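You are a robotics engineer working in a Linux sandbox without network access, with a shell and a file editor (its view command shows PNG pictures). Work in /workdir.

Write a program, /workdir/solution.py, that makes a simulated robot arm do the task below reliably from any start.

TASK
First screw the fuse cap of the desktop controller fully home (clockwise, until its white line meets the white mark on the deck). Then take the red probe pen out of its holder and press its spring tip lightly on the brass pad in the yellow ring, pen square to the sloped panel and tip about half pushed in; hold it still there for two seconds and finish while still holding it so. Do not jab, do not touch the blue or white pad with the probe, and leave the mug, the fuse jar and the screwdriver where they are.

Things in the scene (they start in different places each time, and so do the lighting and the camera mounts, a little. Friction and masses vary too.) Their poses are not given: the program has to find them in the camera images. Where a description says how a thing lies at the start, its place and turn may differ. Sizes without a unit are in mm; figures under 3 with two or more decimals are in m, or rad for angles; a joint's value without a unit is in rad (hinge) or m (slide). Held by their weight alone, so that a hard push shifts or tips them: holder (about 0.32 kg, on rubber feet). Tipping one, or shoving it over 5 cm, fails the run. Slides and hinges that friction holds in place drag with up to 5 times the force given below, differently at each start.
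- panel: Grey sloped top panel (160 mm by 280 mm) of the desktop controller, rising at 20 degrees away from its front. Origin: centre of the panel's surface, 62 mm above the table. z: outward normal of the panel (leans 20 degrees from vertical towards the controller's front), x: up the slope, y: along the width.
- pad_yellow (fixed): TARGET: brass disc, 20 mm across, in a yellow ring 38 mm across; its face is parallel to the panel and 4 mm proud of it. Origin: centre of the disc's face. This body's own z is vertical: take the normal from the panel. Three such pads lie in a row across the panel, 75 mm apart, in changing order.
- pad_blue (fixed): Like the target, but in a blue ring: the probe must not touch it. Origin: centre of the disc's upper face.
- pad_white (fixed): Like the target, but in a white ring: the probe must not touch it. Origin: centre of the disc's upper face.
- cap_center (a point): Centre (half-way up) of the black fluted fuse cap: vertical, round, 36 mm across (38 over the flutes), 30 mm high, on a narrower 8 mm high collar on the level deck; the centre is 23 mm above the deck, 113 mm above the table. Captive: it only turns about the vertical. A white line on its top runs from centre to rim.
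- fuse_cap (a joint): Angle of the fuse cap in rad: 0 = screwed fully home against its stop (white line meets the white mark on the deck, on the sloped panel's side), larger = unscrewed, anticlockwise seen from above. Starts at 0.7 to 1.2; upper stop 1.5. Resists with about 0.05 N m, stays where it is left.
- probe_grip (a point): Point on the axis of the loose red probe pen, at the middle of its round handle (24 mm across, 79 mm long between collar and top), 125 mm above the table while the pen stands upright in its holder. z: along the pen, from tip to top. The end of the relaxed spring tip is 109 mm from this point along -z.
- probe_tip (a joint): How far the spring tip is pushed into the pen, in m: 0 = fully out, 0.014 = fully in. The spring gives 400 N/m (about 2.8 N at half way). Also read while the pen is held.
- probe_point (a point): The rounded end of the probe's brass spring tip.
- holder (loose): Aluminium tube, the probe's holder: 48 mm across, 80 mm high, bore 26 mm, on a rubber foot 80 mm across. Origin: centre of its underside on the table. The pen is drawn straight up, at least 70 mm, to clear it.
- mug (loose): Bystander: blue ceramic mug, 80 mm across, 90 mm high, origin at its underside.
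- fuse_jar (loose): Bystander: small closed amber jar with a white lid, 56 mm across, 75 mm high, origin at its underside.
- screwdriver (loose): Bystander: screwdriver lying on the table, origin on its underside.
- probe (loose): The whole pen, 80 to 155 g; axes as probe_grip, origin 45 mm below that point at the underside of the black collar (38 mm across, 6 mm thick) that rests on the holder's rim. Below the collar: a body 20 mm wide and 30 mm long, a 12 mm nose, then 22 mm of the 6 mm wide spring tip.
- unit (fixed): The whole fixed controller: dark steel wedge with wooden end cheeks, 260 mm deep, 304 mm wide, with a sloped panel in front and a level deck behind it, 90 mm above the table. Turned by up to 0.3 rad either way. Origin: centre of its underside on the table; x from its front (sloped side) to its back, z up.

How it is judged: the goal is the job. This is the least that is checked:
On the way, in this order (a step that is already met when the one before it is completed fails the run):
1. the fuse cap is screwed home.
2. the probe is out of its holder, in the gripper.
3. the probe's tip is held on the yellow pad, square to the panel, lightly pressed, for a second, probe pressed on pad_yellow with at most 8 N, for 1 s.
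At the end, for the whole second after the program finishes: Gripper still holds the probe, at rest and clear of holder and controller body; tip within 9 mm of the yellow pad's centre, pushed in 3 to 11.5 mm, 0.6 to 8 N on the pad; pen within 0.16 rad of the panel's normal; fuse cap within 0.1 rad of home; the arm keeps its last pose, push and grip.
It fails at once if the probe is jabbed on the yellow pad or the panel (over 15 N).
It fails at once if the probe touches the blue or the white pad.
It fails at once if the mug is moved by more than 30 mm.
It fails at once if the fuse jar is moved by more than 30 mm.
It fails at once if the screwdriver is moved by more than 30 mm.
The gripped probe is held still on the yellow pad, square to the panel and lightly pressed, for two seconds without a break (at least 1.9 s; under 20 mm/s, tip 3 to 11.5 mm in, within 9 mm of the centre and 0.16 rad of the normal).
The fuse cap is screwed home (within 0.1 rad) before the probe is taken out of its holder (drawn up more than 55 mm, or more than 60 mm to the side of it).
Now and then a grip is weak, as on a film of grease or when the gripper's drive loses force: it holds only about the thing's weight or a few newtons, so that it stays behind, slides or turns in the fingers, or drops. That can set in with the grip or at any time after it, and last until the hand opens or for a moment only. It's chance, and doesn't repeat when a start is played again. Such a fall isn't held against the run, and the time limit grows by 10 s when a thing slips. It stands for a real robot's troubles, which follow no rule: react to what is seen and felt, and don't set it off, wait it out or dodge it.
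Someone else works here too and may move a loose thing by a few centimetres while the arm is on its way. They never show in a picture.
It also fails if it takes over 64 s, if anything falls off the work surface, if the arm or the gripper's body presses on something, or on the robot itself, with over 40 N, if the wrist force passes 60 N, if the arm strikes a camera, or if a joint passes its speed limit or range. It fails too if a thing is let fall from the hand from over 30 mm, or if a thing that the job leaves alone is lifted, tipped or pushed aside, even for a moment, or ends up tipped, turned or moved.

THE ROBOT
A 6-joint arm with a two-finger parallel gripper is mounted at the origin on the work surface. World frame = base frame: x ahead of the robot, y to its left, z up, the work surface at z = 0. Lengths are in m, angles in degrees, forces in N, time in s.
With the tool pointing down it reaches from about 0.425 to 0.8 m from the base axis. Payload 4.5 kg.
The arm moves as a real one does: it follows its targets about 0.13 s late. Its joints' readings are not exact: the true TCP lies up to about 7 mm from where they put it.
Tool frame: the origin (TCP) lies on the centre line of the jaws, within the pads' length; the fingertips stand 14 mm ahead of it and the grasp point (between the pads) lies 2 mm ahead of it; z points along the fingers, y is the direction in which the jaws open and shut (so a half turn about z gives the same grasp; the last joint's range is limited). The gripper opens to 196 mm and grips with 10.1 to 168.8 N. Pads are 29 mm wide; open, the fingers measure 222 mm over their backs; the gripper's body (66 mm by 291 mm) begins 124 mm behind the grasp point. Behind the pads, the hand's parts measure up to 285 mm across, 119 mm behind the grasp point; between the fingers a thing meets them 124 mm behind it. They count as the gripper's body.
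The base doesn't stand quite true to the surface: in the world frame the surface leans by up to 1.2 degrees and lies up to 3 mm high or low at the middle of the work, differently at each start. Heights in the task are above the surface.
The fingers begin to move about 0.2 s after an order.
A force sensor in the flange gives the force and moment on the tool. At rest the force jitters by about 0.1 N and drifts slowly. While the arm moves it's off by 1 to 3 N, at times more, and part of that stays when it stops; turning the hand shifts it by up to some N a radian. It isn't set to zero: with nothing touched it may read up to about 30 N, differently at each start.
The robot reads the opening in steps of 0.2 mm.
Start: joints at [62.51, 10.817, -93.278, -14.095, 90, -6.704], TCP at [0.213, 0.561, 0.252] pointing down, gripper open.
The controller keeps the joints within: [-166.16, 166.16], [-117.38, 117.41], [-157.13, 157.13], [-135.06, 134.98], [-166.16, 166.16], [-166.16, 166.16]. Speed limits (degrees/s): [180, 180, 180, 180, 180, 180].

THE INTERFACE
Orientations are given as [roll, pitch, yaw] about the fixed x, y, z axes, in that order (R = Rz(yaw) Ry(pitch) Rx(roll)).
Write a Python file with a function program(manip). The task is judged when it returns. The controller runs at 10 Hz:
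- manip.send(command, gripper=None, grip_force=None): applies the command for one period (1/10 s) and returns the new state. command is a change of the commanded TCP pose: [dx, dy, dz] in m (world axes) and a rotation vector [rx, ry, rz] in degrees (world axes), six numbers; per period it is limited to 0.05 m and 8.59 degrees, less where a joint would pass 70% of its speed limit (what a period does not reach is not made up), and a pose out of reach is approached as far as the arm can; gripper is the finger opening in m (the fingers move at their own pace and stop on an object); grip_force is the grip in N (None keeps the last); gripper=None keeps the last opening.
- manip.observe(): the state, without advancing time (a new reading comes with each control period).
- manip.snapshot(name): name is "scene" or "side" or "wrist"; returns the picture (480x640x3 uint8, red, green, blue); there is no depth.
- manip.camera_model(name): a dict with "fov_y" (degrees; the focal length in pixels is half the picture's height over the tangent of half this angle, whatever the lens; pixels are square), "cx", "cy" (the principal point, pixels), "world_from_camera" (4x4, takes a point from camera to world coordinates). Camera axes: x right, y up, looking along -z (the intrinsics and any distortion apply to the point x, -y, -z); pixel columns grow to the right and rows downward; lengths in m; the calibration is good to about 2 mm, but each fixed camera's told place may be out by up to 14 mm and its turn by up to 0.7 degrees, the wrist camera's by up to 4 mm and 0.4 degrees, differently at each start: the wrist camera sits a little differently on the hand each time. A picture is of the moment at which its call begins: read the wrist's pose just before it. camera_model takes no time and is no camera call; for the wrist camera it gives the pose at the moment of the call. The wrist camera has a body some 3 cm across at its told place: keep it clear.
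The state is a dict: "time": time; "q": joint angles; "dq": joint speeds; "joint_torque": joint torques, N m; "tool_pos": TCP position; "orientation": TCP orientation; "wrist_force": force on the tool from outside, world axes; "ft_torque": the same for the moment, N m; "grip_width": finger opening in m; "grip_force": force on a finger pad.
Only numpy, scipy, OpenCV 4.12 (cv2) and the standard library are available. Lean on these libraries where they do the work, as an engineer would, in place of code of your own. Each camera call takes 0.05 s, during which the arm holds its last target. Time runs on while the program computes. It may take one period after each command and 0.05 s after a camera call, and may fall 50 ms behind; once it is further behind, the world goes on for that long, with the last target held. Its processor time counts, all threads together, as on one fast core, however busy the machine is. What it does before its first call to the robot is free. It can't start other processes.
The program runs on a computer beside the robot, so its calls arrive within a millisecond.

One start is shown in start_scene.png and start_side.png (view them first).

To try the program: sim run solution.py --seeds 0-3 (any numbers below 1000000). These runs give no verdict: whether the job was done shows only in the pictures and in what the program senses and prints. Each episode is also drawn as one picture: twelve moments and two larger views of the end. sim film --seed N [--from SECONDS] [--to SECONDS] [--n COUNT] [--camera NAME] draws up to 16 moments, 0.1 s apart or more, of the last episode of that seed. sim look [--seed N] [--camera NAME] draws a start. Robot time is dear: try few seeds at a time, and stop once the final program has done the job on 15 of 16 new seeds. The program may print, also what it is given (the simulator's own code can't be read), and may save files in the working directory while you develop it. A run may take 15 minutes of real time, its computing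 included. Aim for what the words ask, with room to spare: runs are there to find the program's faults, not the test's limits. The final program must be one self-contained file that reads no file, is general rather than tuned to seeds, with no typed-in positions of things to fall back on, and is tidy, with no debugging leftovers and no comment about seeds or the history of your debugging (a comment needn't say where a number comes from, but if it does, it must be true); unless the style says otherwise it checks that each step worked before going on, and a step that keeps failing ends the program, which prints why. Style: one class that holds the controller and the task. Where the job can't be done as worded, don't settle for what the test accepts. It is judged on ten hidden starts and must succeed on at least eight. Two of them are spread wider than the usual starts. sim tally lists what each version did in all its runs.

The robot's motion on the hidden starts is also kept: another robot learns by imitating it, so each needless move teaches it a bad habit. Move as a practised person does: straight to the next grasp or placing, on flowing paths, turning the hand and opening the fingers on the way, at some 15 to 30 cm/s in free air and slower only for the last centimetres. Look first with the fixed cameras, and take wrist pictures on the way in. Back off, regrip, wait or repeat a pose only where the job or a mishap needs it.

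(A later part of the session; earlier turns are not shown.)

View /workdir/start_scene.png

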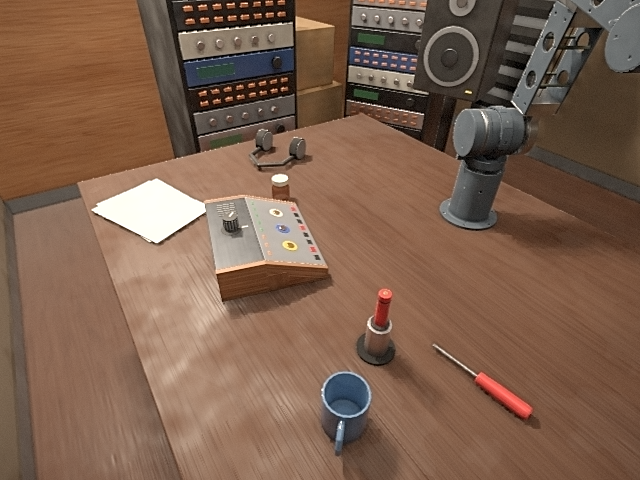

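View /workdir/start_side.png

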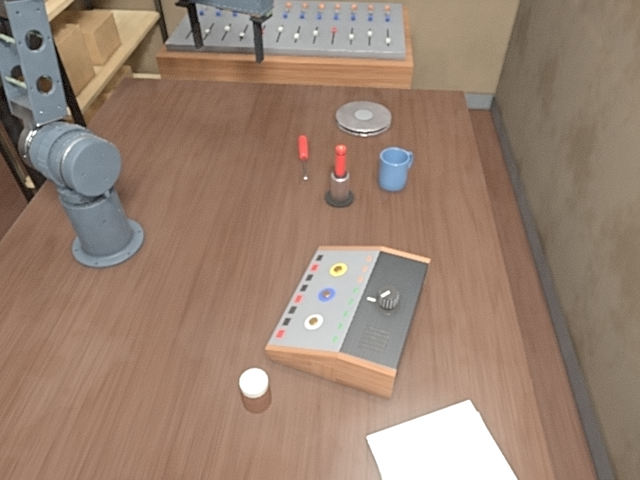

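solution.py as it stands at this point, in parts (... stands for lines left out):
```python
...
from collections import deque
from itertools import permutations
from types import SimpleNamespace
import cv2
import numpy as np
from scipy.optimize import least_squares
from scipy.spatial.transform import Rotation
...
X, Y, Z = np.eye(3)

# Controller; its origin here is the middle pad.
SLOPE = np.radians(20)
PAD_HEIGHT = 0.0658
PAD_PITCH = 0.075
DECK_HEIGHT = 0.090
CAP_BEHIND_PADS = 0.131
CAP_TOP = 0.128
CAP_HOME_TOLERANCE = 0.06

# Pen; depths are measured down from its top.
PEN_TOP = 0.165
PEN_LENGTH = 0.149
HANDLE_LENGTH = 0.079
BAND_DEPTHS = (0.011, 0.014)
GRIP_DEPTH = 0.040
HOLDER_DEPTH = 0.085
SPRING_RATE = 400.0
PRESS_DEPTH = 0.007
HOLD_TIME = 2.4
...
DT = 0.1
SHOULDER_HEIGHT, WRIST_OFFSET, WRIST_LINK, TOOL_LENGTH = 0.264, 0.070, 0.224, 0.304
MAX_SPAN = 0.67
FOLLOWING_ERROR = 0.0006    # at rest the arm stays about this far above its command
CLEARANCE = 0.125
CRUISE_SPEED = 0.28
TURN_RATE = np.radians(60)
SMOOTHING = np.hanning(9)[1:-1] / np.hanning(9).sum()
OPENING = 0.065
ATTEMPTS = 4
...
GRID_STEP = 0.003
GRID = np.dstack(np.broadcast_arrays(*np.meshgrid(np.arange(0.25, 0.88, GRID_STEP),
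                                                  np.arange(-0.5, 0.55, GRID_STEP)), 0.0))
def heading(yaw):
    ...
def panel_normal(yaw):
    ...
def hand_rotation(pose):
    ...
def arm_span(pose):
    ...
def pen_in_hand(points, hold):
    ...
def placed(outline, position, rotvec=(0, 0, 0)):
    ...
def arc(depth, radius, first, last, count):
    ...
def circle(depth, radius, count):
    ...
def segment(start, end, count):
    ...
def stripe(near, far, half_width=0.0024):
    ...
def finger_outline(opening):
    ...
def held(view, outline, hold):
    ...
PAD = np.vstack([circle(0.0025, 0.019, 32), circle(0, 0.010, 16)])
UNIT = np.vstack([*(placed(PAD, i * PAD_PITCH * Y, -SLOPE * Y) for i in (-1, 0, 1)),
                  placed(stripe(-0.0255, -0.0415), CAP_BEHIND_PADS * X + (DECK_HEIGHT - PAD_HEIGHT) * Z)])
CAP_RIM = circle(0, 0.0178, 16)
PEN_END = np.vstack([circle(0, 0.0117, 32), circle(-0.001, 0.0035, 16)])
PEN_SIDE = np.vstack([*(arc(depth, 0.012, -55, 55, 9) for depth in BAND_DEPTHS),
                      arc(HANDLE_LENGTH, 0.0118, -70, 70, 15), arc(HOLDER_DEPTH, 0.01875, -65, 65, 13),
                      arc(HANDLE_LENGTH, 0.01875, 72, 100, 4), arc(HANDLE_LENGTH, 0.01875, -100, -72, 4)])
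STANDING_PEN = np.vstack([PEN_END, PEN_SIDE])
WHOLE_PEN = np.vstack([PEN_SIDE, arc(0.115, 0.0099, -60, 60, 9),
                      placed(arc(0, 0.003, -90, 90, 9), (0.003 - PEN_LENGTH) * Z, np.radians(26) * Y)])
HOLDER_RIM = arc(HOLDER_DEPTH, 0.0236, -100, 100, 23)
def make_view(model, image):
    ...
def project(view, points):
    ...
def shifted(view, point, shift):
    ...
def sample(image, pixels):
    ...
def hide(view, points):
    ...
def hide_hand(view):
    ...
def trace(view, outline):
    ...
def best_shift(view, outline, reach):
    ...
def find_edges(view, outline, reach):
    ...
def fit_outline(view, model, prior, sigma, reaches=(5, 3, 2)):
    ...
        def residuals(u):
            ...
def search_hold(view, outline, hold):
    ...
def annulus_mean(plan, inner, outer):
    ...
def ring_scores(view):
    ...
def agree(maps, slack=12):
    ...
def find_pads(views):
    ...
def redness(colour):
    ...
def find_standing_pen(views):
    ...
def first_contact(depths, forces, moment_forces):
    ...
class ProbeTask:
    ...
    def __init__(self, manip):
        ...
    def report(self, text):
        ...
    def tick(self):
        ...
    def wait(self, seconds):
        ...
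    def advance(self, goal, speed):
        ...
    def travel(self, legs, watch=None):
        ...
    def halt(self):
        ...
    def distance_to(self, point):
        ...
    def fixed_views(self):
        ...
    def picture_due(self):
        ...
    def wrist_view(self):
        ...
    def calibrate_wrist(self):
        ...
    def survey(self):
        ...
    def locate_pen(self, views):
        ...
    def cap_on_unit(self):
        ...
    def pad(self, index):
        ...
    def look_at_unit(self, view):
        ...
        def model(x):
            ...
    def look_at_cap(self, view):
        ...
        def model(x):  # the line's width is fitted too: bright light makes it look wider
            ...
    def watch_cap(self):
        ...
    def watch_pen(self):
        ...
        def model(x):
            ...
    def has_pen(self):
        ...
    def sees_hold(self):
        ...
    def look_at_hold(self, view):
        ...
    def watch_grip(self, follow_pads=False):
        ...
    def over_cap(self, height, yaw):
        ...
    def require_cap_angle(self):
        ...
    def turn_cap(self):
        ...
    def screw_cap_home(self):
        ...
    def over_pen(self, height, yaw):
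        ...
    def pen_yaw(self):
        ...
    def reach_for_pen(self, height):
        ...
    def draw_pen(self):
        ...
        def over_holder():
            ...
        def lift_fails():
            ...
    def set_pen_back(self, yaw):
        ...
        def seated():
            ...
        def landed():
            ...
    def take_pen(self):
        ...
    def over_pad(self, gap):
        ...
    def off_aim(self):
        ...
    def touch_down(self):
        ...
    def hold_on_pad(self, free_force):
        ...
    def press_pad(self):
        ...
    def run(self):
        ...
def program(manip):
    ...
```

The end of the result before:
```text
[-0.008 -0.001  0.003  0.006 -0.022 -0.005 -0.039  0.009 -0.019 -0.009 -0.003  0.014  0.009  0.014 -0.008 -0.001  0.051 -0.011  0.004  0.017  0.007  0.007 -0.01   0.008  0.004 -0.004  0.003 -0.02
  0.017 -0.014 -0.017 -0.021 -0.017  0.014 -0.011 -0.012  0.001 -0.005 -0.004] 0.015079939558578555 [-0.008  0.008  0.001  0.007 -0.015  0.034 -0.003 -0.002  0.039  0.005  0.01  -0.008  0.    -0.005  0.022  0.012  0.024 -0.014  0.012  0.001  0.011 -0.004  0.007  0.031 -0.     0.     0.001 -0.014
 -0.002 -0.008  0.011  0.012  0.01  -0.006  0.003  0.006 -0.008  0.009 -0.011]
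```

```bash
cd /workdir; sed -i 's/^CAP_HOME_TOLERANCE = 0.06/CAP_HOME_TOLERANCE = 0.08    # as seen, once the stop has been felt; half of it otherwise/' solution.py; sed -n '/^class ProbeTask/,$p' solution.py; awk 'length>120' solution.py; python3 -m pyflakes solution.py 2>&1 | head; wc -l solution.py
```

```text
class ProbeTask:
    """Motion controller, perception and task steps.

    A lead pose runs along straight legs; the arm is sent its moving average, which rounds the
    corners and ramps the speed. Goals are functions, so they follow the latest pictures.
    """

    def __init__(self, manip):
        self.manip = manip
        self.state = manip.observe()
        self.command = np.r_[self.state["tool_pos"], np.radians(self.state["orientation"][2]), 0.0]
        self.lead = self.command.copy()
        self.trail = deque([self.command] * len(SMOOTHING), maxlen=len(SMOOTHING))
        self.opening, self.grip_force = OPENING, 20
        self.pictured = -np.inf     # time of the last wrist picture
        self.mount = np.zeros(3)    # correction of the wrist camera's told place, tool frame
        self.unit = None            # middle pad x, y, z and the controller's yaw
        self.yellow = None          # position of the yellow pad in the row
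        self.yellow_seen = False
        self.cap = None             # centre of the cap's top
        self.cap_angle = None
        self.pen_top = None         # top of the pen in its holder
        self.pen_seen = False       # the latest wrist picture showed it
        self.hold = None            # pose of the pen in the fingers, see pen_in_hand
        self.hold_seen = -np.inf    # time of the last good sight of it
        self.weak = False           # the pads press far less than ordered

    def report(self, text):
        print(f"{self.state['time']:5.1f} s  {text}")

    # ------------------------------------------------------------ motion

    def tick(self):
        self.trail.append(self.lead.copy())
        pose = SMOOTHING @ np.array(self.trail)
        turn = (hand_rotation(pose) * hand_rotation(self.command).inv()).as_rotvec(degrees=True)
        self.state = self.manip.send(np.r_[pose[:3] - self.command[:3], turn], self.opening, self.grip_force)
        self.command = pose

    def wait(self, seconds):
        for _ in range(round(seconds / DT)):
            self.tick()

    def advance(self, goal, speed):
        """Take one step towards the goal, turning the hand early; True once the lead is there."""
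        gap = goal - self.lead
        turn_steps = np.linalg.norm(gap[3:]) / (TURN_RATE * DT)
        steps = max(np.linalg.norm(gap[:3]) / (speed * DT), turn_steps, 1)
        self.lead[:3] += gap[:3] / steps
        self.lead[3:] += gap[3:] / max(0.7 * steps, turn_steps, 1)
        self.tick()
        return steps == 1

    def travel(self, legs, watch=None):
        """Follow (goal, speed) legs; halts and returns False as soon as watch() returns True."""
        for goal, speed in legs:
            arrived = False
            while not arrived:
                arrived = self.advance(goal(), speed)
                if watch and watch():
                    self.halt()
                    return False
        return True

    def halt(self):
        self.lead = self.command.copy()
        self.trail.extend([self.command] * len(SMOOTHING))

    def distance_to(self, point):
        return np.linalg.norm(self.state["tool_pos"][:2] - point[:2])

    # ------------------------------------------------------------ perception

    def fixed_views(self):
        return [make_view(self.manip.camera_model(name), self.manip.snapshot(name)) for name in ("side", "scene")]

    def picture_due(self):
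        return self.state["time"] - self.pictured > 0.2

    def wrist_view(self):
        state = self.manip.observe()
        self.pictured = state["time"]
        view = make_view(self.manip.camera_model("wrist"), self.manip.snapshot("wrist"))
        view.tcp, view.opening = state["tool_pos"], state["grip_width"]
        view.hand = Rotation.from_euler("xyz", state["orientation"], degrees=True).as_matrix()
        view.eye += view.hand @ self.mount
        return view

    def calibrate_wrist(self):
        """Correct the wrist camera's place from where it sees the fingertips."""
        view = self.wrist_view()
        fingers = placed(finger_outline(view.opening) @ view.hand.T, view.tcp)
        right, down = best_shift(view, fingers, 14) * np.linalg.norm(view.tcp - view.eye) / view.focal
        fit = max((fit_outline(view, lambda x: placed(fingers, -view.hand @ x), [down, -right, nearer], [0.004] * 3)
                   for nearer in (-0.002, 0.002, 0.005)), key=lambda fit: fit.quality)
        if fit.quality > 0.5:
            self.mount = fit.x
        else:
            self.report("fingertips unclear: using the wrist camera's told place")

    def survey(self):
        views = self.fixed_views()
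        score, place, yaw, self.yellow = find_pads(views)
        if score < 12:
            raise RuntimeError("the fixed cameras do not show the three pads")
        self.unit = np.r_[place[:2], PAD_HEIGHT, yaw]
        self.cap = self.cap_on_unit()
        self.locate_pen(views)

    def locate_pen(self, views):
        score, place = find_standing_pen(views)
        if score < 0.6:
            raise RuntimeError("the fixed cameras do not show the pen in its holder")
        self.pen_top = place + PEN_TOP * Z

    def cap_on_unit(self):
        return self.unit[:3] + CAP_BEHIND_PADS * heading(self.unit[3]) + (CAP_TOP - PAD_HEIGHT) * Z

    def pad(self, index):
        return self.unit[:3] + index * PAD_PITCH * heading(self.unit[3] + np.pi / 2)

    def look_at_unit(self, view):
        """Refine the controller's pose and confirm which ring is yellow; True if it was seen."""
        def model(x):
            return placed(UNIT, x[:3], x[3] * Z)

        if trace(view, model(self.unit))[2].sum() < 70:
            return False
        prior = np.r_[shifted(view, self.unit[:3], best_shift(view, model(self.unit), 40)), self.unit[3]]
        fit = fit_outline(view, model, prior, [0.01, 0.01, 0.004, 0.05], reaches=(6, 3, 2))
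        if fit.quality < 0.6 or fit.matched < 55:
            return False
        self.unit = fit.x
        for index in (-1, 0, 1):
            ring = placed(placed(circle(0.0025, 0.015, 24), 0, -SLOPE * Y), self.pad(index), self.unit[3] * Z)
            pixels, _, visible = trace(view, ring)
            if visible.sum() >= 12:
                red, green, blue = np.median(sample(view.colour, pixels[None, visible])[0], axis=0)
                if blue < 0.82 * min(red, green):
                    self.yellow, self.yellow_seen = index, True
        return True

    def look_at_cap(self, view):
        """Measure the cap's centre and the angle of its white line; True if it was seen."""
        centre, yaw = self.cap_on_unit(), self.unit[3]
        if trace(view, placed(circle(0, 0.016, 24), centre))[2].mean() < 0.9:
            return False
        angles = np.arange(-0.3, 1.6, 0.05)
        spokes = np.array([np.outer(np.linspace(0.005, 0.016, 8), heading(yaw + angle)) for angle in angles])
        angle = angles[np.argmax(sample(view.colour, project(view, centre - spokes)).sum(axis=(1, 2)))]

        def model(x):  # the line's width is fitted too: bright light makes it look wider
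            return placed(np.vstack([stripe(0, -0.0185, x[3]), CAP_RIM]), np.r_[x[:2], centre[2]], (yaw + x[2]) * Z)

        fit = fit_outline(view, model, np.r_[centre[:2], angle, 0.0027], [0.002, 0.002, 0.2, 0.0005], (5, 4, 3, 2))
        if fit.quality < 0.5:
            return False
        self.cap, self.cap_angle = np.r_[fit.x[:2], centre[2]], fit.x[2]
        return True

    def watch_cap(self):
        if self.picture_due() and self.distance_to(self.cap) < 0.12:
            view = hide_hand(self.wrist_view())
            if self.look_at_unit(view):
                self.cap = self.cap_on_unit()
            self.look_at_cap(view)

    def watch_pen(self):
        """Refine the standing pen's place; True if it has moved while the fingers come down around it."""
        if not self.picture_due() or self.distance_to(self.pen_top) > 0.2:
            return False
        view = hide_hand(self.wrist_view())
        end = placed(PEN_END, self.pen_top)
        if trace(view, end)[2].mean() < 0.6:
            return False
        facing = np.arctan2(*(view.eye - self.pen_top)[1::-1]) * Z

        def model(x):
            return np.vstack([placed(STANDING_PEN, x[:3], facing), placed(HOLDER_RIM, x[:3] + np.r_[x[3:], 0], facing)])

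        prior = np.r_[shifted(view, self.pen_top, best_shift(view, end, 110)), 0, 0]
        fit = fit_outline(view, model, prior, [0.01, 0.01, 0.003, 0.001, 0.001])
        self.pen_seen = fit.quality > 0.45 and fit.matched > 45
        moved = fit.quality < 0.35 or np.linalg.norm(fit.x[:2] - self.pen_top[:2]) > 0.010
        if self.pen_seen:
            self.pen_top = fit.x[:3]
        return moved and self.lead[2] < self.pen_top[2] + 0.025

    def has_pen(self):
        return 0.019 < self.state["grip_width"] < 0.028

    def sees_hold(self):
        return self.state["time"] - self.hold_seen < 0.8

    def look_at_hold(self, view):
        """Follow the pen in the fingers; True if it has slipped since the last picture."""
        tip = view.tcp + view.hand @ pen_in_hand(-PEN_LENGTH * Z, self.hold)
        in_holder = self.distance_to(self.pen_top) < 0.02 and tip[2] < self.pen_top[2] - HOLDER_DEPTH
        outline = PEN_SIDE if in_holder else WHOLE_PEN
        same, other = (fit_outline(view, lambda x: held(view, outline, x), np.r_[0, 0, start[2:]],
                                   [0.0007, 0.001, 0.003, 0.05], reaches=(3, 2))
                       for start in (self.hold, search_hold(view, outline, self.hold)))
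        fit = other if other.quality > same.quality + 0.15 else same
        if fit.quality < 0.4:
            return False
        change = fit.x - self.hold
        slipped = abs(change[2]) > 0.004 or abs(change[3]) > 0.07
        if slipped:
            self.report(f"pen slid {-1e3 * change[2]:.0f} mm and turned {change[3]:.2f} rad in the fingers")
        self.hold, self.hold_seen = self.hold + (1 if slipped else 0.4) * change, self.state["time"]
        return slipped

    def watch_grip(self, follow_pads=False):
        """True if the pen is gone, has just slipped, or the grip has just gone weak."""
        if not self.has_pen():
            return True
        was_weak, self.weak = self.weak, self.state["grip_force"] < 14
        trouble = self.weak and not was_weak
        if trouble:
            self.report(f"grip has weakened to {self.state['grip_force']:.0f} N")
        elif self.picture_due():
            view = self.wrist_view()
            trouble = self.look_at_hold(view)
            if follow_pads and self.distance_to(self.unit) < 0.2:
                hide(hide_hand(view), held(view, WHOLE_PEN, self.hold)[:, 0])
                self.look_at_unit(view)
        if trouble:
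            self.grip_force = 100
        return trouble

    # ------------------------------------------------------------ fuse cap

    def over_cap(self, height, yaw):
        return lambda: np.r_[self.cap + (height - 0.011) * Z, yaw, 0]

    def require_cap_angle(self):
        for _ in range(ATTEMPTS):
            if self.cap_angle is not None:
                return
            self.wait(0.3)
            self.watch_cap()
        raise RuntimeError("the wrist camera does not show the cap's white line")

    def turn_cap(self):
        """Grip the cap, turn it clockwise and let go; True if its stop was felt."""
        self.opening, self.grip_force = 0.02, 12
        self.wait(0.2)
        rest = self.state
        self.wait(0.2)
        home_yaw = self.lead[3] - self.cap_angle
        twists, felt = deque(maxlen=4), False
        while not felt and self.lead[3] > home_yaw - 0.2:
            # Give way to the load; sideways, the moment shows it with less drift than the force does.
            load = np.cross(Z, self.state["ft_torque"] - rest["ft_torque"]) / TOOL_LENGTH
            load[2] = self.state["wrist_force"][2] - rest["wrist_force"][2]
            give = np.r_[1.2e-5 * load, 0, 0]
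            self.trail.extend([pose + give for pose in self.trail])
            self.lead += give
            self.grip_force = min(self.grip_force + 5, 35)
            self.lead[3] -= DT * np.clip(3.5 * (self.lead[3] - home_yaw + 0.03), 0.12, 0.9)
            self.tick()
            twists.append(self.state["ft_torque"][2])
            felt = twists[-1] - twists[0] > 0.2 and self.command[3] < home_yaw + 0.06
        self.halt()
        self.opening = OPENING
        self.wait(0.2)
        return felt

    def screw_cap_home(self):
        # With the jaws along the slope the wrist camera sees the cap and the pads together.
        yaw = self.unit[3] + np.radians(95)
        self.travel([(self.over_cap(CLEARANCE, yaw), CRUISE_SPEED), (self.over_cap(0.04, yaw), 0.17)], self.watch_cap)
        for _ in range(ATTEMPTS):
            self.require_cap_angle()
            self.travel([(self.over_cap(0, yaw), 0.10)], self.watch_cap)
            self.wait(0.4)
            felt = self.turn_cap()
            self.travel([(self.over_cap(CLEARANCE if felt else 0.045, self.lead[3]), 0.2)])
            self.cap_angle = None
            self.look_at_cap(hide_hand(self.wrist_view()))
            self.require_cap_angle()
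            if self.cap_angle < (CAP_HOME_TOLERANCE if felt else CAP_HOME_TOLERANCE / 2):
                self.report(f"cap is home ({self.cap_angle:.3f} rad, stop {'felt' if felt else 'not felt'})")
                self.travel([(self.over_cap(CLEARANCE, self.lead[3]), 0.2)])
                return
            self.report(f"cap is still {self.cap_angle:.2f} rad from home: gripping again")
            yaw = max(self.lead[3], self.unit[3] + np.radians(25) + self.cap_angle)
            self.travel([(self.over_cap(0.04, yaw), 0.17)])
        raise RuntimeError("the cap does not go home")

    # ------------------------------------------------------------ taking the pen

    def over_pen(self, height, yaw):
        return lambda: np.r_[self.pen_top + (height - GRIP_DEPTH) * Z, yaw, SLOPE]

    def pen_yaw(self):
        """The yaw within reach that lies best between the present one and the one at the pad."""
        yaws = [yaw for yaw in self.lead[3] + np.radians(np.arange(-120, 121, 3))
                if arm_span(self.over_pen(CLEARANCE, yaw)()) < MAX_SPAN]
        if not yaws:
            raise RuntimeError("the pen is out of reach")
        return min(yaws, key=lambda yaw: (yaw - self.lead[3]) ** 2 + (yaw - self.unit[3]) ** 2)

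    def reach_for_pen(self, height):
        """Bring the open fingers around the handle, lining up again if the holder is moved."""
        self.opening, self.pen_seen, yaw = OPENING, False, self.pen_yaw()
        self.travel([(self.over_pen(height, yaw), CRUISE_SPEED)], self.watch_pen)
        for _ in range(ATTEMPTS):
            self.travel([(self.over_pen(0.07, yaw), 0.17)], self.watch_pen)
            deadline = self.state["time"] + 1
            while not self.pen_seen and self.state["time"] < deadline:
                self.tick()
                self.watch_pen()
                self.lead = self.over_pen(0.07, yaw)()
            if not self.pen_seen:
                self.report("the wrist camera does not show the pen: looking with the fixed cameras")
                self.locate_pen(self.fixed_views())
                continue
            if self.travel([(self.over_pen(0, yaw), 0.11)], self.watch_pen):
                self.wait(0.4)
                return
            self.report("the holder has moved: lining up again")
            self.travel([(self.over_pen(0.09, yaw), 0.17)], self.watch_pen)
        raise RuntimeError("the wrist camera does not show the pen standing still in its holder")

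    def draw_pen(self):
        """Grip the pen, draw it up and carry it over the pad; False if that went wrong."""
        def over_holder():
            return self.distance_to(self.pen_top) < 0.005

        def lift_fails():
            self.watch_grip(follow_pads=True)
            return not self.has_pen() or over_holder() and (
                self.weak or not self.sees_hold() or self.hold[2] < GRIP_DEPTH - 0.012)

        self.opening, self.grip_force, self.weak = 0.0, 40, False
        self.wait(0.5)
        self.hold, self.hold_seen = np.array([0, 0, GRIP_DEPTH, SLOPE]), self.state["time"]
        return self.travel([(self.over_pen(CLEARANCE, self.lead[3]), 0.17),
                            (lambda: self.over_pad(0.095), CRUISE_SPEED)], lift_fails)

    def set_pen_back(self, yaw):
        """Lower the pen until its collar is on the holder, let go, and return to the gripping pose."""
        def seated():
            return self.over_pen(min(GRIP_DEPTH - self.hold[2] + 0.003, height), yaw)()

        def landed():
            self.watch_grip()
            self.grip_force = 20
            return not self.has_pen() or self.state["wrist_force"][2] - hanging > 6

        height = self.lead[2] - self.over_pen(0, yaw)()[2]
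        if height > 0.015:
            self.wait(0.3)
            hanging = self.state["wrist_force"][2]
            if self.travel([(self.over_pen(height, yaw), 0.04), (seated, 0.07)], landed):
                self.wait(0.4)
        self.opening = OPENING
        self.wait(0.4)
        if height > 0.07:
            self.reach_for_pen(0.07)
        else:
            self.travel([(self.over_pen(0, yaw), 0.11)])
            self.wait(0.4)

    def take_pen(self):
        self.reach_for_pen(CLEARANCE)
        for _ in range(ATTEMPTS):
            yaw = self.lead[3]
            if self.draw_pen():
                self.report("pen is out of its holder and in the fingers")
                return
            if self.distance_to(self.pen_top) > 0.03:
                raise RuntimeError("the pen has dropped out of the fingers")
            self.report("pen is not firmly held: setting it back and gripping again")
            self.set_pen_back(yaw)
        raise RuntimeError("the pen keeps staying behind")

    # ------------------------------------------------------------ pressing

    def over_pad(self, gap):
        """Hand pose that holds the pen square to the panel, its relaxed tip `gap` above the pad."""
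        yaw = self.unit[3]
        pose = np.r_[self.pad(self.yellow) + gap * panel_normal(yaw), yaw, self.hold[3] - SLOPE]
        pose[:3] -= hand_rotation(pose).apply(pen_in_hand(-PEN_LENGTH * Z, self.hold))
        return pose

    def off_aim(self):
        """True if the pen has shifted so that it is no longer square and centred on the pad."""
        error = self.over_pad(0) - self.command
        return np.linalg.norm(np.cross(error[:3], panel_normal(self.unit[3]))) > 0.004 or abs(error[4]) > 0.06

    def touch_down(self):
        """Push the tip half in; returns the force reading out of contact, or None if the pen slips."""
        touch, normal = self.over_pad(0), panel_normal(self.unit[3])
        lever = TOOL_LENGTH * np.sin(self.hold[3])
        side = heading(self.unit[3] + np.pi / 2)
        readings = []
        for _ in range(50):
            depth = (touch[:3] - self.state["tool_pos"]) @ normal
            readings.append([depth, self.state["wrist_force"] @ normal, self.state["ft_torque"] @ side / lever])
            contact, free_force = first_contact(*np.transpose(readings))
            if depth > contact + PRESS_DEPTH - 0.0015:
                return free_force
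            self.advance(touch - np.r_[(contact + PRESS_DEPTH + FOLLOWING_ERROR) * normal, 0, 0], 0.014)
            if self.watch_grip():
                break
        return None

    def hold_on_pad(self, free_force):
        """Keep still for HOLD_TIME at the spring's half-way force; False if the pen is lost or shifts."""
        normal = panel_normal(self.unit[3])
        forces = deque(maxlen=6)
        self.wait(0.4)
        still_since = began = self.state["time"]
        while self.state["time"] - still_since < HOLD_TIME:
            self.tick()
            forces.append(self.state["wrist_force"] @ normal - free_force)
            if self.watch_grip():
                forces.clear()
                still_since = self.state["time"]
            if not self.has_pen() or self.off_aim() or self.state["time"] - began > 12:
                return False
            missing = PRESS_DEPTH - np.mean(forces) / SPRING_RATE if len(forces) == forces.maxlen else 0
            if abs(missing) > 0.003:
                self.report(f"pressing with {np.mean(forces):.1f} N: correcting")
                self.lead[:3] -= 0.9 * np.clip(missing, -PRESS_DEPTH, PRESS_DEPTH) * normal
                self.wait(0.8)
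                forces.clear()
                still_since = self.state["time"]
        self.report(f"holding the tip on the yellow pad with {np.mean(forces):.1f} N")
        return True

    def press_pad(self):
        approach = [(lambda gap=gap: self.over_pad(gap), speed)
                    for gap, speed in ((0.03, 0.13), (0.012, 0.05), (0.008, 0.016))]
        for _ in range(ATTEMPTS):
            arrived = self.travel(approach, lambda: self.watch_grip(follow_pads=True))
            if arrived and self.yellow_seen and self.sees_hold():
                free_force = self.touch_down()
                if free_force is not None and self.hold_on_pad(free_force):
                    return
            self.halt()
            if not self.has_pen():
                raise RuntimeError("the pen has dropped out of the fingers")
            self.report("pen is not surely seated on the yellow pad: lifting off and aiming again")
            lifted = self.lead + np.r_[0.02 * panel_normal(self.unit[3]), 0, 0]
            self.travel([(lambda: lifted, 0.1)], self.watch_grip)
        raise RuntimeError("the pen cannot be held square on the yellow pad")

    def run(self):
        self.survey()
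        self.calibrate_wrist()
        self.screw_cap_home()
        self.take_pen()
        self.press_pad()


def program(manip):
    task = ProbeTask(manip)
    try:
        task.run()
    except RuntimeError as reason:
        task.report(f"giving up: {reason}")
819 solution.py
```

```bash
cd /workdir; python3 - <<'E'
s=open('solution.py').read()
def rep(a,b):
    global s
    assert s.count(a)==1,(a,s.count(a))
    s=s.replace(a,b)
rep("(height - 0.011)","(height - CAP_GRIP_DEPTH)")
rep("CAP_TOP = 0.128\n","CAP_TOP = 0.128\nCAP_GRIP_DEPTH = 0.011\n")
rep("        if height > 0.07:\n","        if self.lead[2] > self.pen_top[2] + 0.015:  # the fingers are above the pen: look at it again\n")
rep('''        def model(x):
            return np.vstack([placed(STANDING_PEN, x[:3], facing), placed(HOLDER_RIM, x[:3] + np.r_[x[3:], 0], facing)])
''','''        def model(x):  # the pen has some play in the holder
            return np.vstack([placed(STANDING_PEN, x[:3], facing),
                              placed(HOLDER_RIM, x[:3] + np.r_[x[3:], 0], facing)])
''')
rep("            yaw = max(self.lead[3], self.unit[3]","            # Turn back far enough for the line to end up in the wrist camera's sight.\n            yaw = max(self.lead[3], self.unit[3]")
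open('solution.py','w').write(s)
E
sim run solution.py --seeds 1000-1007 > d/f1.txt; grep -v "printed\|drawn" d/f1.txt | sed 's/(forces.*limit)//'
```

```bash
cd /workdir; sim run solution.py --seeds 1008-1015 > d/f2.txt; grep -v "printed\|drawn" d/f2.txt | sed 's/(forces.*limit)//'; sim tally | tail -2
python3 - <<'E'
import re,cv2,numpy as np
F=re.findall(r'seed (\d+) drawn, picture: (\S+)',open('d/f1.txt').read()+open('d/f2.txt').read())
ims=[]
for s,p in F:
    im=cv2.imread(p)[675:]; a=im[0:300,190:420]; b=cv2.resize(im[60:400,750:1090],(300,300)); c=np.hstack([a,b]); cv2.putText(c,s,(5,290),0,.7,(0,255,255),2); ims.append(c)
cv2.imwrite('d/a.png',np.vstack([np.hstack(ims[i:i+4]) for i in range(0,16,4)]))
E
```

View /workdir/d/a.png

```text
seed 1000: ran (22.29 s, 0.14 s of it while the program computed)
  peaks : {'wrist_N': 7.48, 'joint_speed': 0.29}
      8.1 s  cap is home (0.011 rad, stop felt)
     14.8 s  pen is out of its holder and in the fingers
     21.0 s  holding the tip on the yellow pad with 2.1 N
seed 1001: ran (23.95 s, 0.3 s of it while the program computed)
  peaks : {'wrist_N': 6.78, 'joint_speed': 0.29}
      8.8 s  cap is home (-0.025 rad, stop felt)
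     16.2 s  pen is out of its holder and in the fingers
     22.6 s  holding the tip on the yellow pad with 2.7 N
seed 1002: ran (22.93 s, 0.23 s of it while the program computed)
  peaks : {'wrist_N': 10.43, 'joint_speed': 0.29}
      8.7 s  cap is home (0.005 rad, stop felt)
     15.1 s  pen is out of its holder and in the fingers
     21.6 s  holding the tip on the yellow pad with 3.0 N
seed 1003: ran (24.17 s, 0.12 s of it while the program computed)
  peaks : {'wrist_N': 9.21, 'joint_speed': 0.31}
      8.4 s  cap is home (0.028 rad, stop felt)
     12.6 s  grip has weakened to 3 N
     12.6 s  pen is not firmly held: setting it back and gripping again
     16.6 s  pen is out of its holder and in the fingers
     22.9 s  holding the tip on the yellow pad with 2.6 N
seed 1004: ran (24.71 s, 0.21 s of it while the program computed)
  peaks : {'wrist_N': 10.53, 'joint_speed': 0.34}
      8.5 s  cap is home (-0.012 rad, stop felt)
     12.9 s  grip has weakened to 4 N
     12.9 s  pen is not firmly held: setting it back and gripping again
     17.1 s  pen is out of its holder and in the fingers
     23.4 s  holding the tip on the yellow pad with 3.0 N
seed 1005: ran (21.84 s, 0.19 s of it while the program computed)
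  peaks : {'wrist_N': 7.85, 'joint_speed': 0.33}
      7.6 s  cap is home (0.018 rad, stop felt)
     14.2 s  pen is out of its holder and in the fingers
     20.5 s  holding the tip on the yellow pad with 3.1 N
seed 1006: ran (21.1 s, 0.2 s of it while the program computed)
  peaks : {'wrist_N': 5.45, 'joint_speed': 0.42}
      8.2 s  cap is home (-0.008 rad, stop felt)
     13.9 s  pen is out of its holder and in the fingers
     19.8 s  holding the tip on the yellow pad with 3.5 N
seed 1007: ran (21.42 s, 0.22 s of it while the program computed)
  peaks : {'wrist_N': 8.11, 'joint_speed': 0.29}
      8.1 s  cap is home (0.006 rad, stop felt)
     14.0 s  pen is out of its holder and in the fingers
     20.1 s  holding the tip on the yellow pad with 2.8 N
8 run
```

```text
seed 1008: ran (24.27 s, 0.22 s of it while the program computed)
  peaks : {'wrist_N': 8.02, 'joint_speed': 0.28}
      8.1 s  cap is home (-0.030 rad, stop felt)
     12.1 s  grip has weakened to 3 N
     12.1 s  pen is not firmly held: setting it back and gripping again
     13.8 s  grip has weakened to 3 N
     13.8 s  pen is not firmly held: setting it back and gripping again
     17.0 s  pen is out of its holder and in the fingers
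     23.0 s  holding the tip on the yellow pad with 3.0 N
seed 1009: ran (23.02 s, 0.22 s of it while the program computed)
  peaks : {'wrist_N': 4.97, 'joint_speed': 0.35}
      8.5 s  cap is home (0.004 rad, stop felt)
     15.7 s  pen is out of its holder and in the fingers
     21.7 s  holding the tip on the yellow pad with 2.8 N
seed 1010: ran (22.03 s, 0.23 s of it while the program computed)
  peaks : {'wrist_N': 4.17, 'joint_speed': 0.34}
      8.0 s  cap is home (0.010 rad, stop felt)
     14.6 s  pen is out of its holder and in the fingers
     20.7 s  holding the tip on the yellow pad with 2.6 N
seed 1011: ran (21.12 s, 0.22 s of it while the program computed)
  peaks : {'wrist_N': 7.98, 'joint_speed': 0.29}
      8.3 s  cap is home (-0.019 rad, stop felt)
     13.7 s  pen is out of its holder and in the fingers
     19.8 s  holding the tip on the yellow pad with 2.7 N
seed 1012: ran (22.3 s, 0.2 s of it while the program computed)
  peaks : {'wrist_N': 16.21, 'joint_speed': 0.3}
      7.8 s  cap is home (-0.012 rad, stop felt)
     14.7 s  pen is out of its holder and in the fingers
     21.0 s  holding the tip on the yellow pad with 2.9 N
seed 1013: ran (22.4 s, 0.2 s of it while the program computed)
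  peaks : {'wrist_N': 12.56, 'joint_speed': 0.36}
      8.2 s  cap is home (0.012 rad, stop felt)
     14.9 s  pen is out of its holder and in the fingers
     21.1 s  holding the tip on the yellow pad with 3.3 N
seed 1014: ran (23.56 s, 0.16 s of it while the program computed)
  peaks : {'wrist_N': 10.67, 'joint_speed': 0.29}
      8.6 s  cap is home (-0.017 rad, stop felt)
     16.0 s  pen is out of its holder and in the fingers
     22.3 s  holding the tip on the yellow pad with 2.6 N
seed 1015: ran (21.96 s, 0.21 s of it while the program computed)
  peaks : {'wrist_N': 4.69, 'joint_speed': 0.28}
      7.9 s  cap is home (0.019 rad, stop felt)
     14.6 s  pen is out of its holder and in the fingers
     20.7 s  holding the tip on the yellow pad with 3.0 N
8 run
version 10, dev_a.py: 1 runs, on seeds 60; peak wrist force 6 N, highest fall 0 mm, largest shift of a thing to be left alone 0 mm
version 11, solution.py as it stands: 16 runs, on seeds 1000-1015; peak wrist force 16 N, highest fall 0 mm, largest shift of a thing to be left alone 0 mm
```

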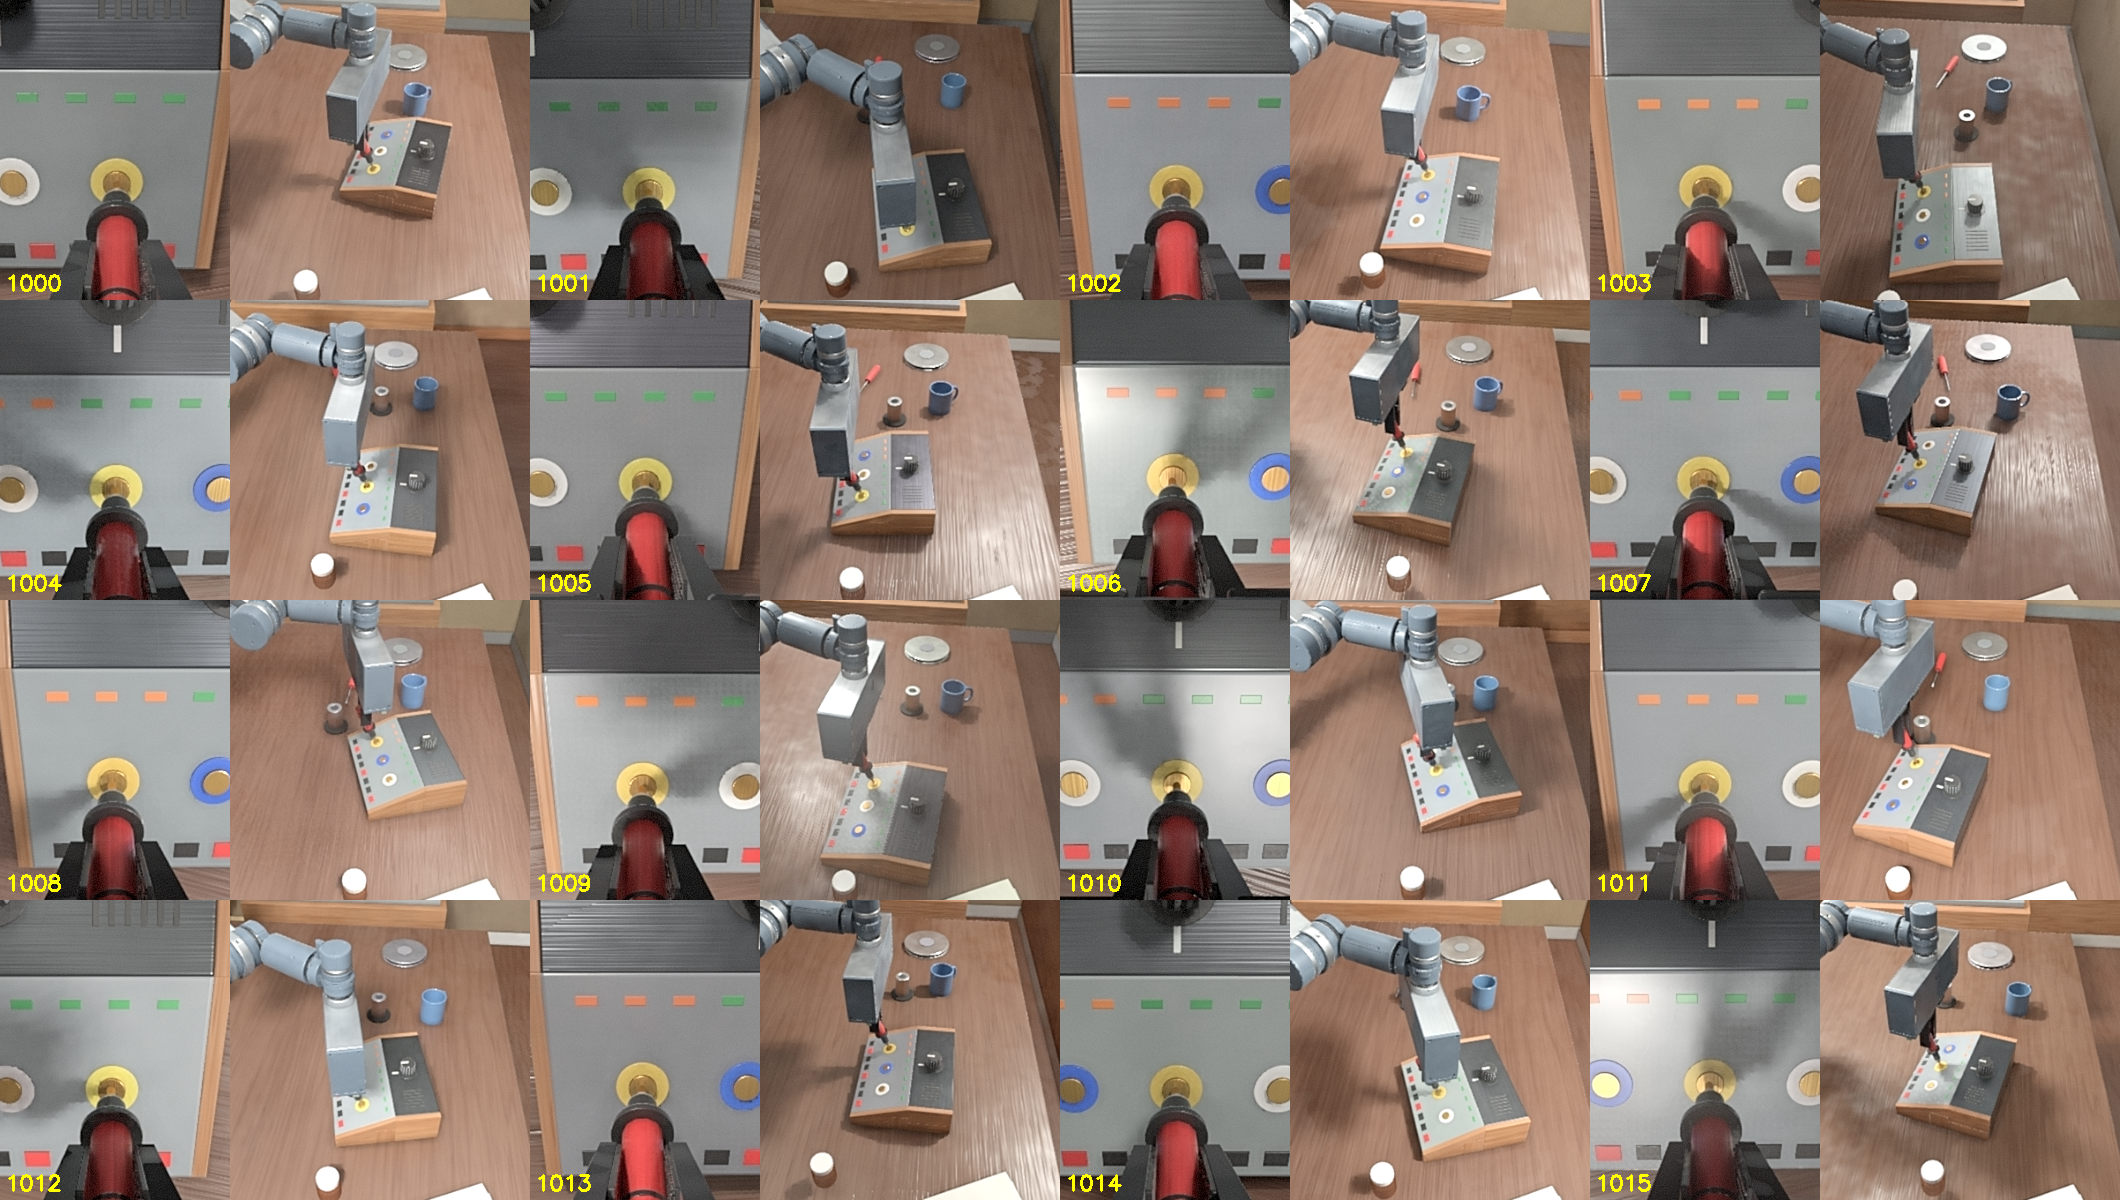

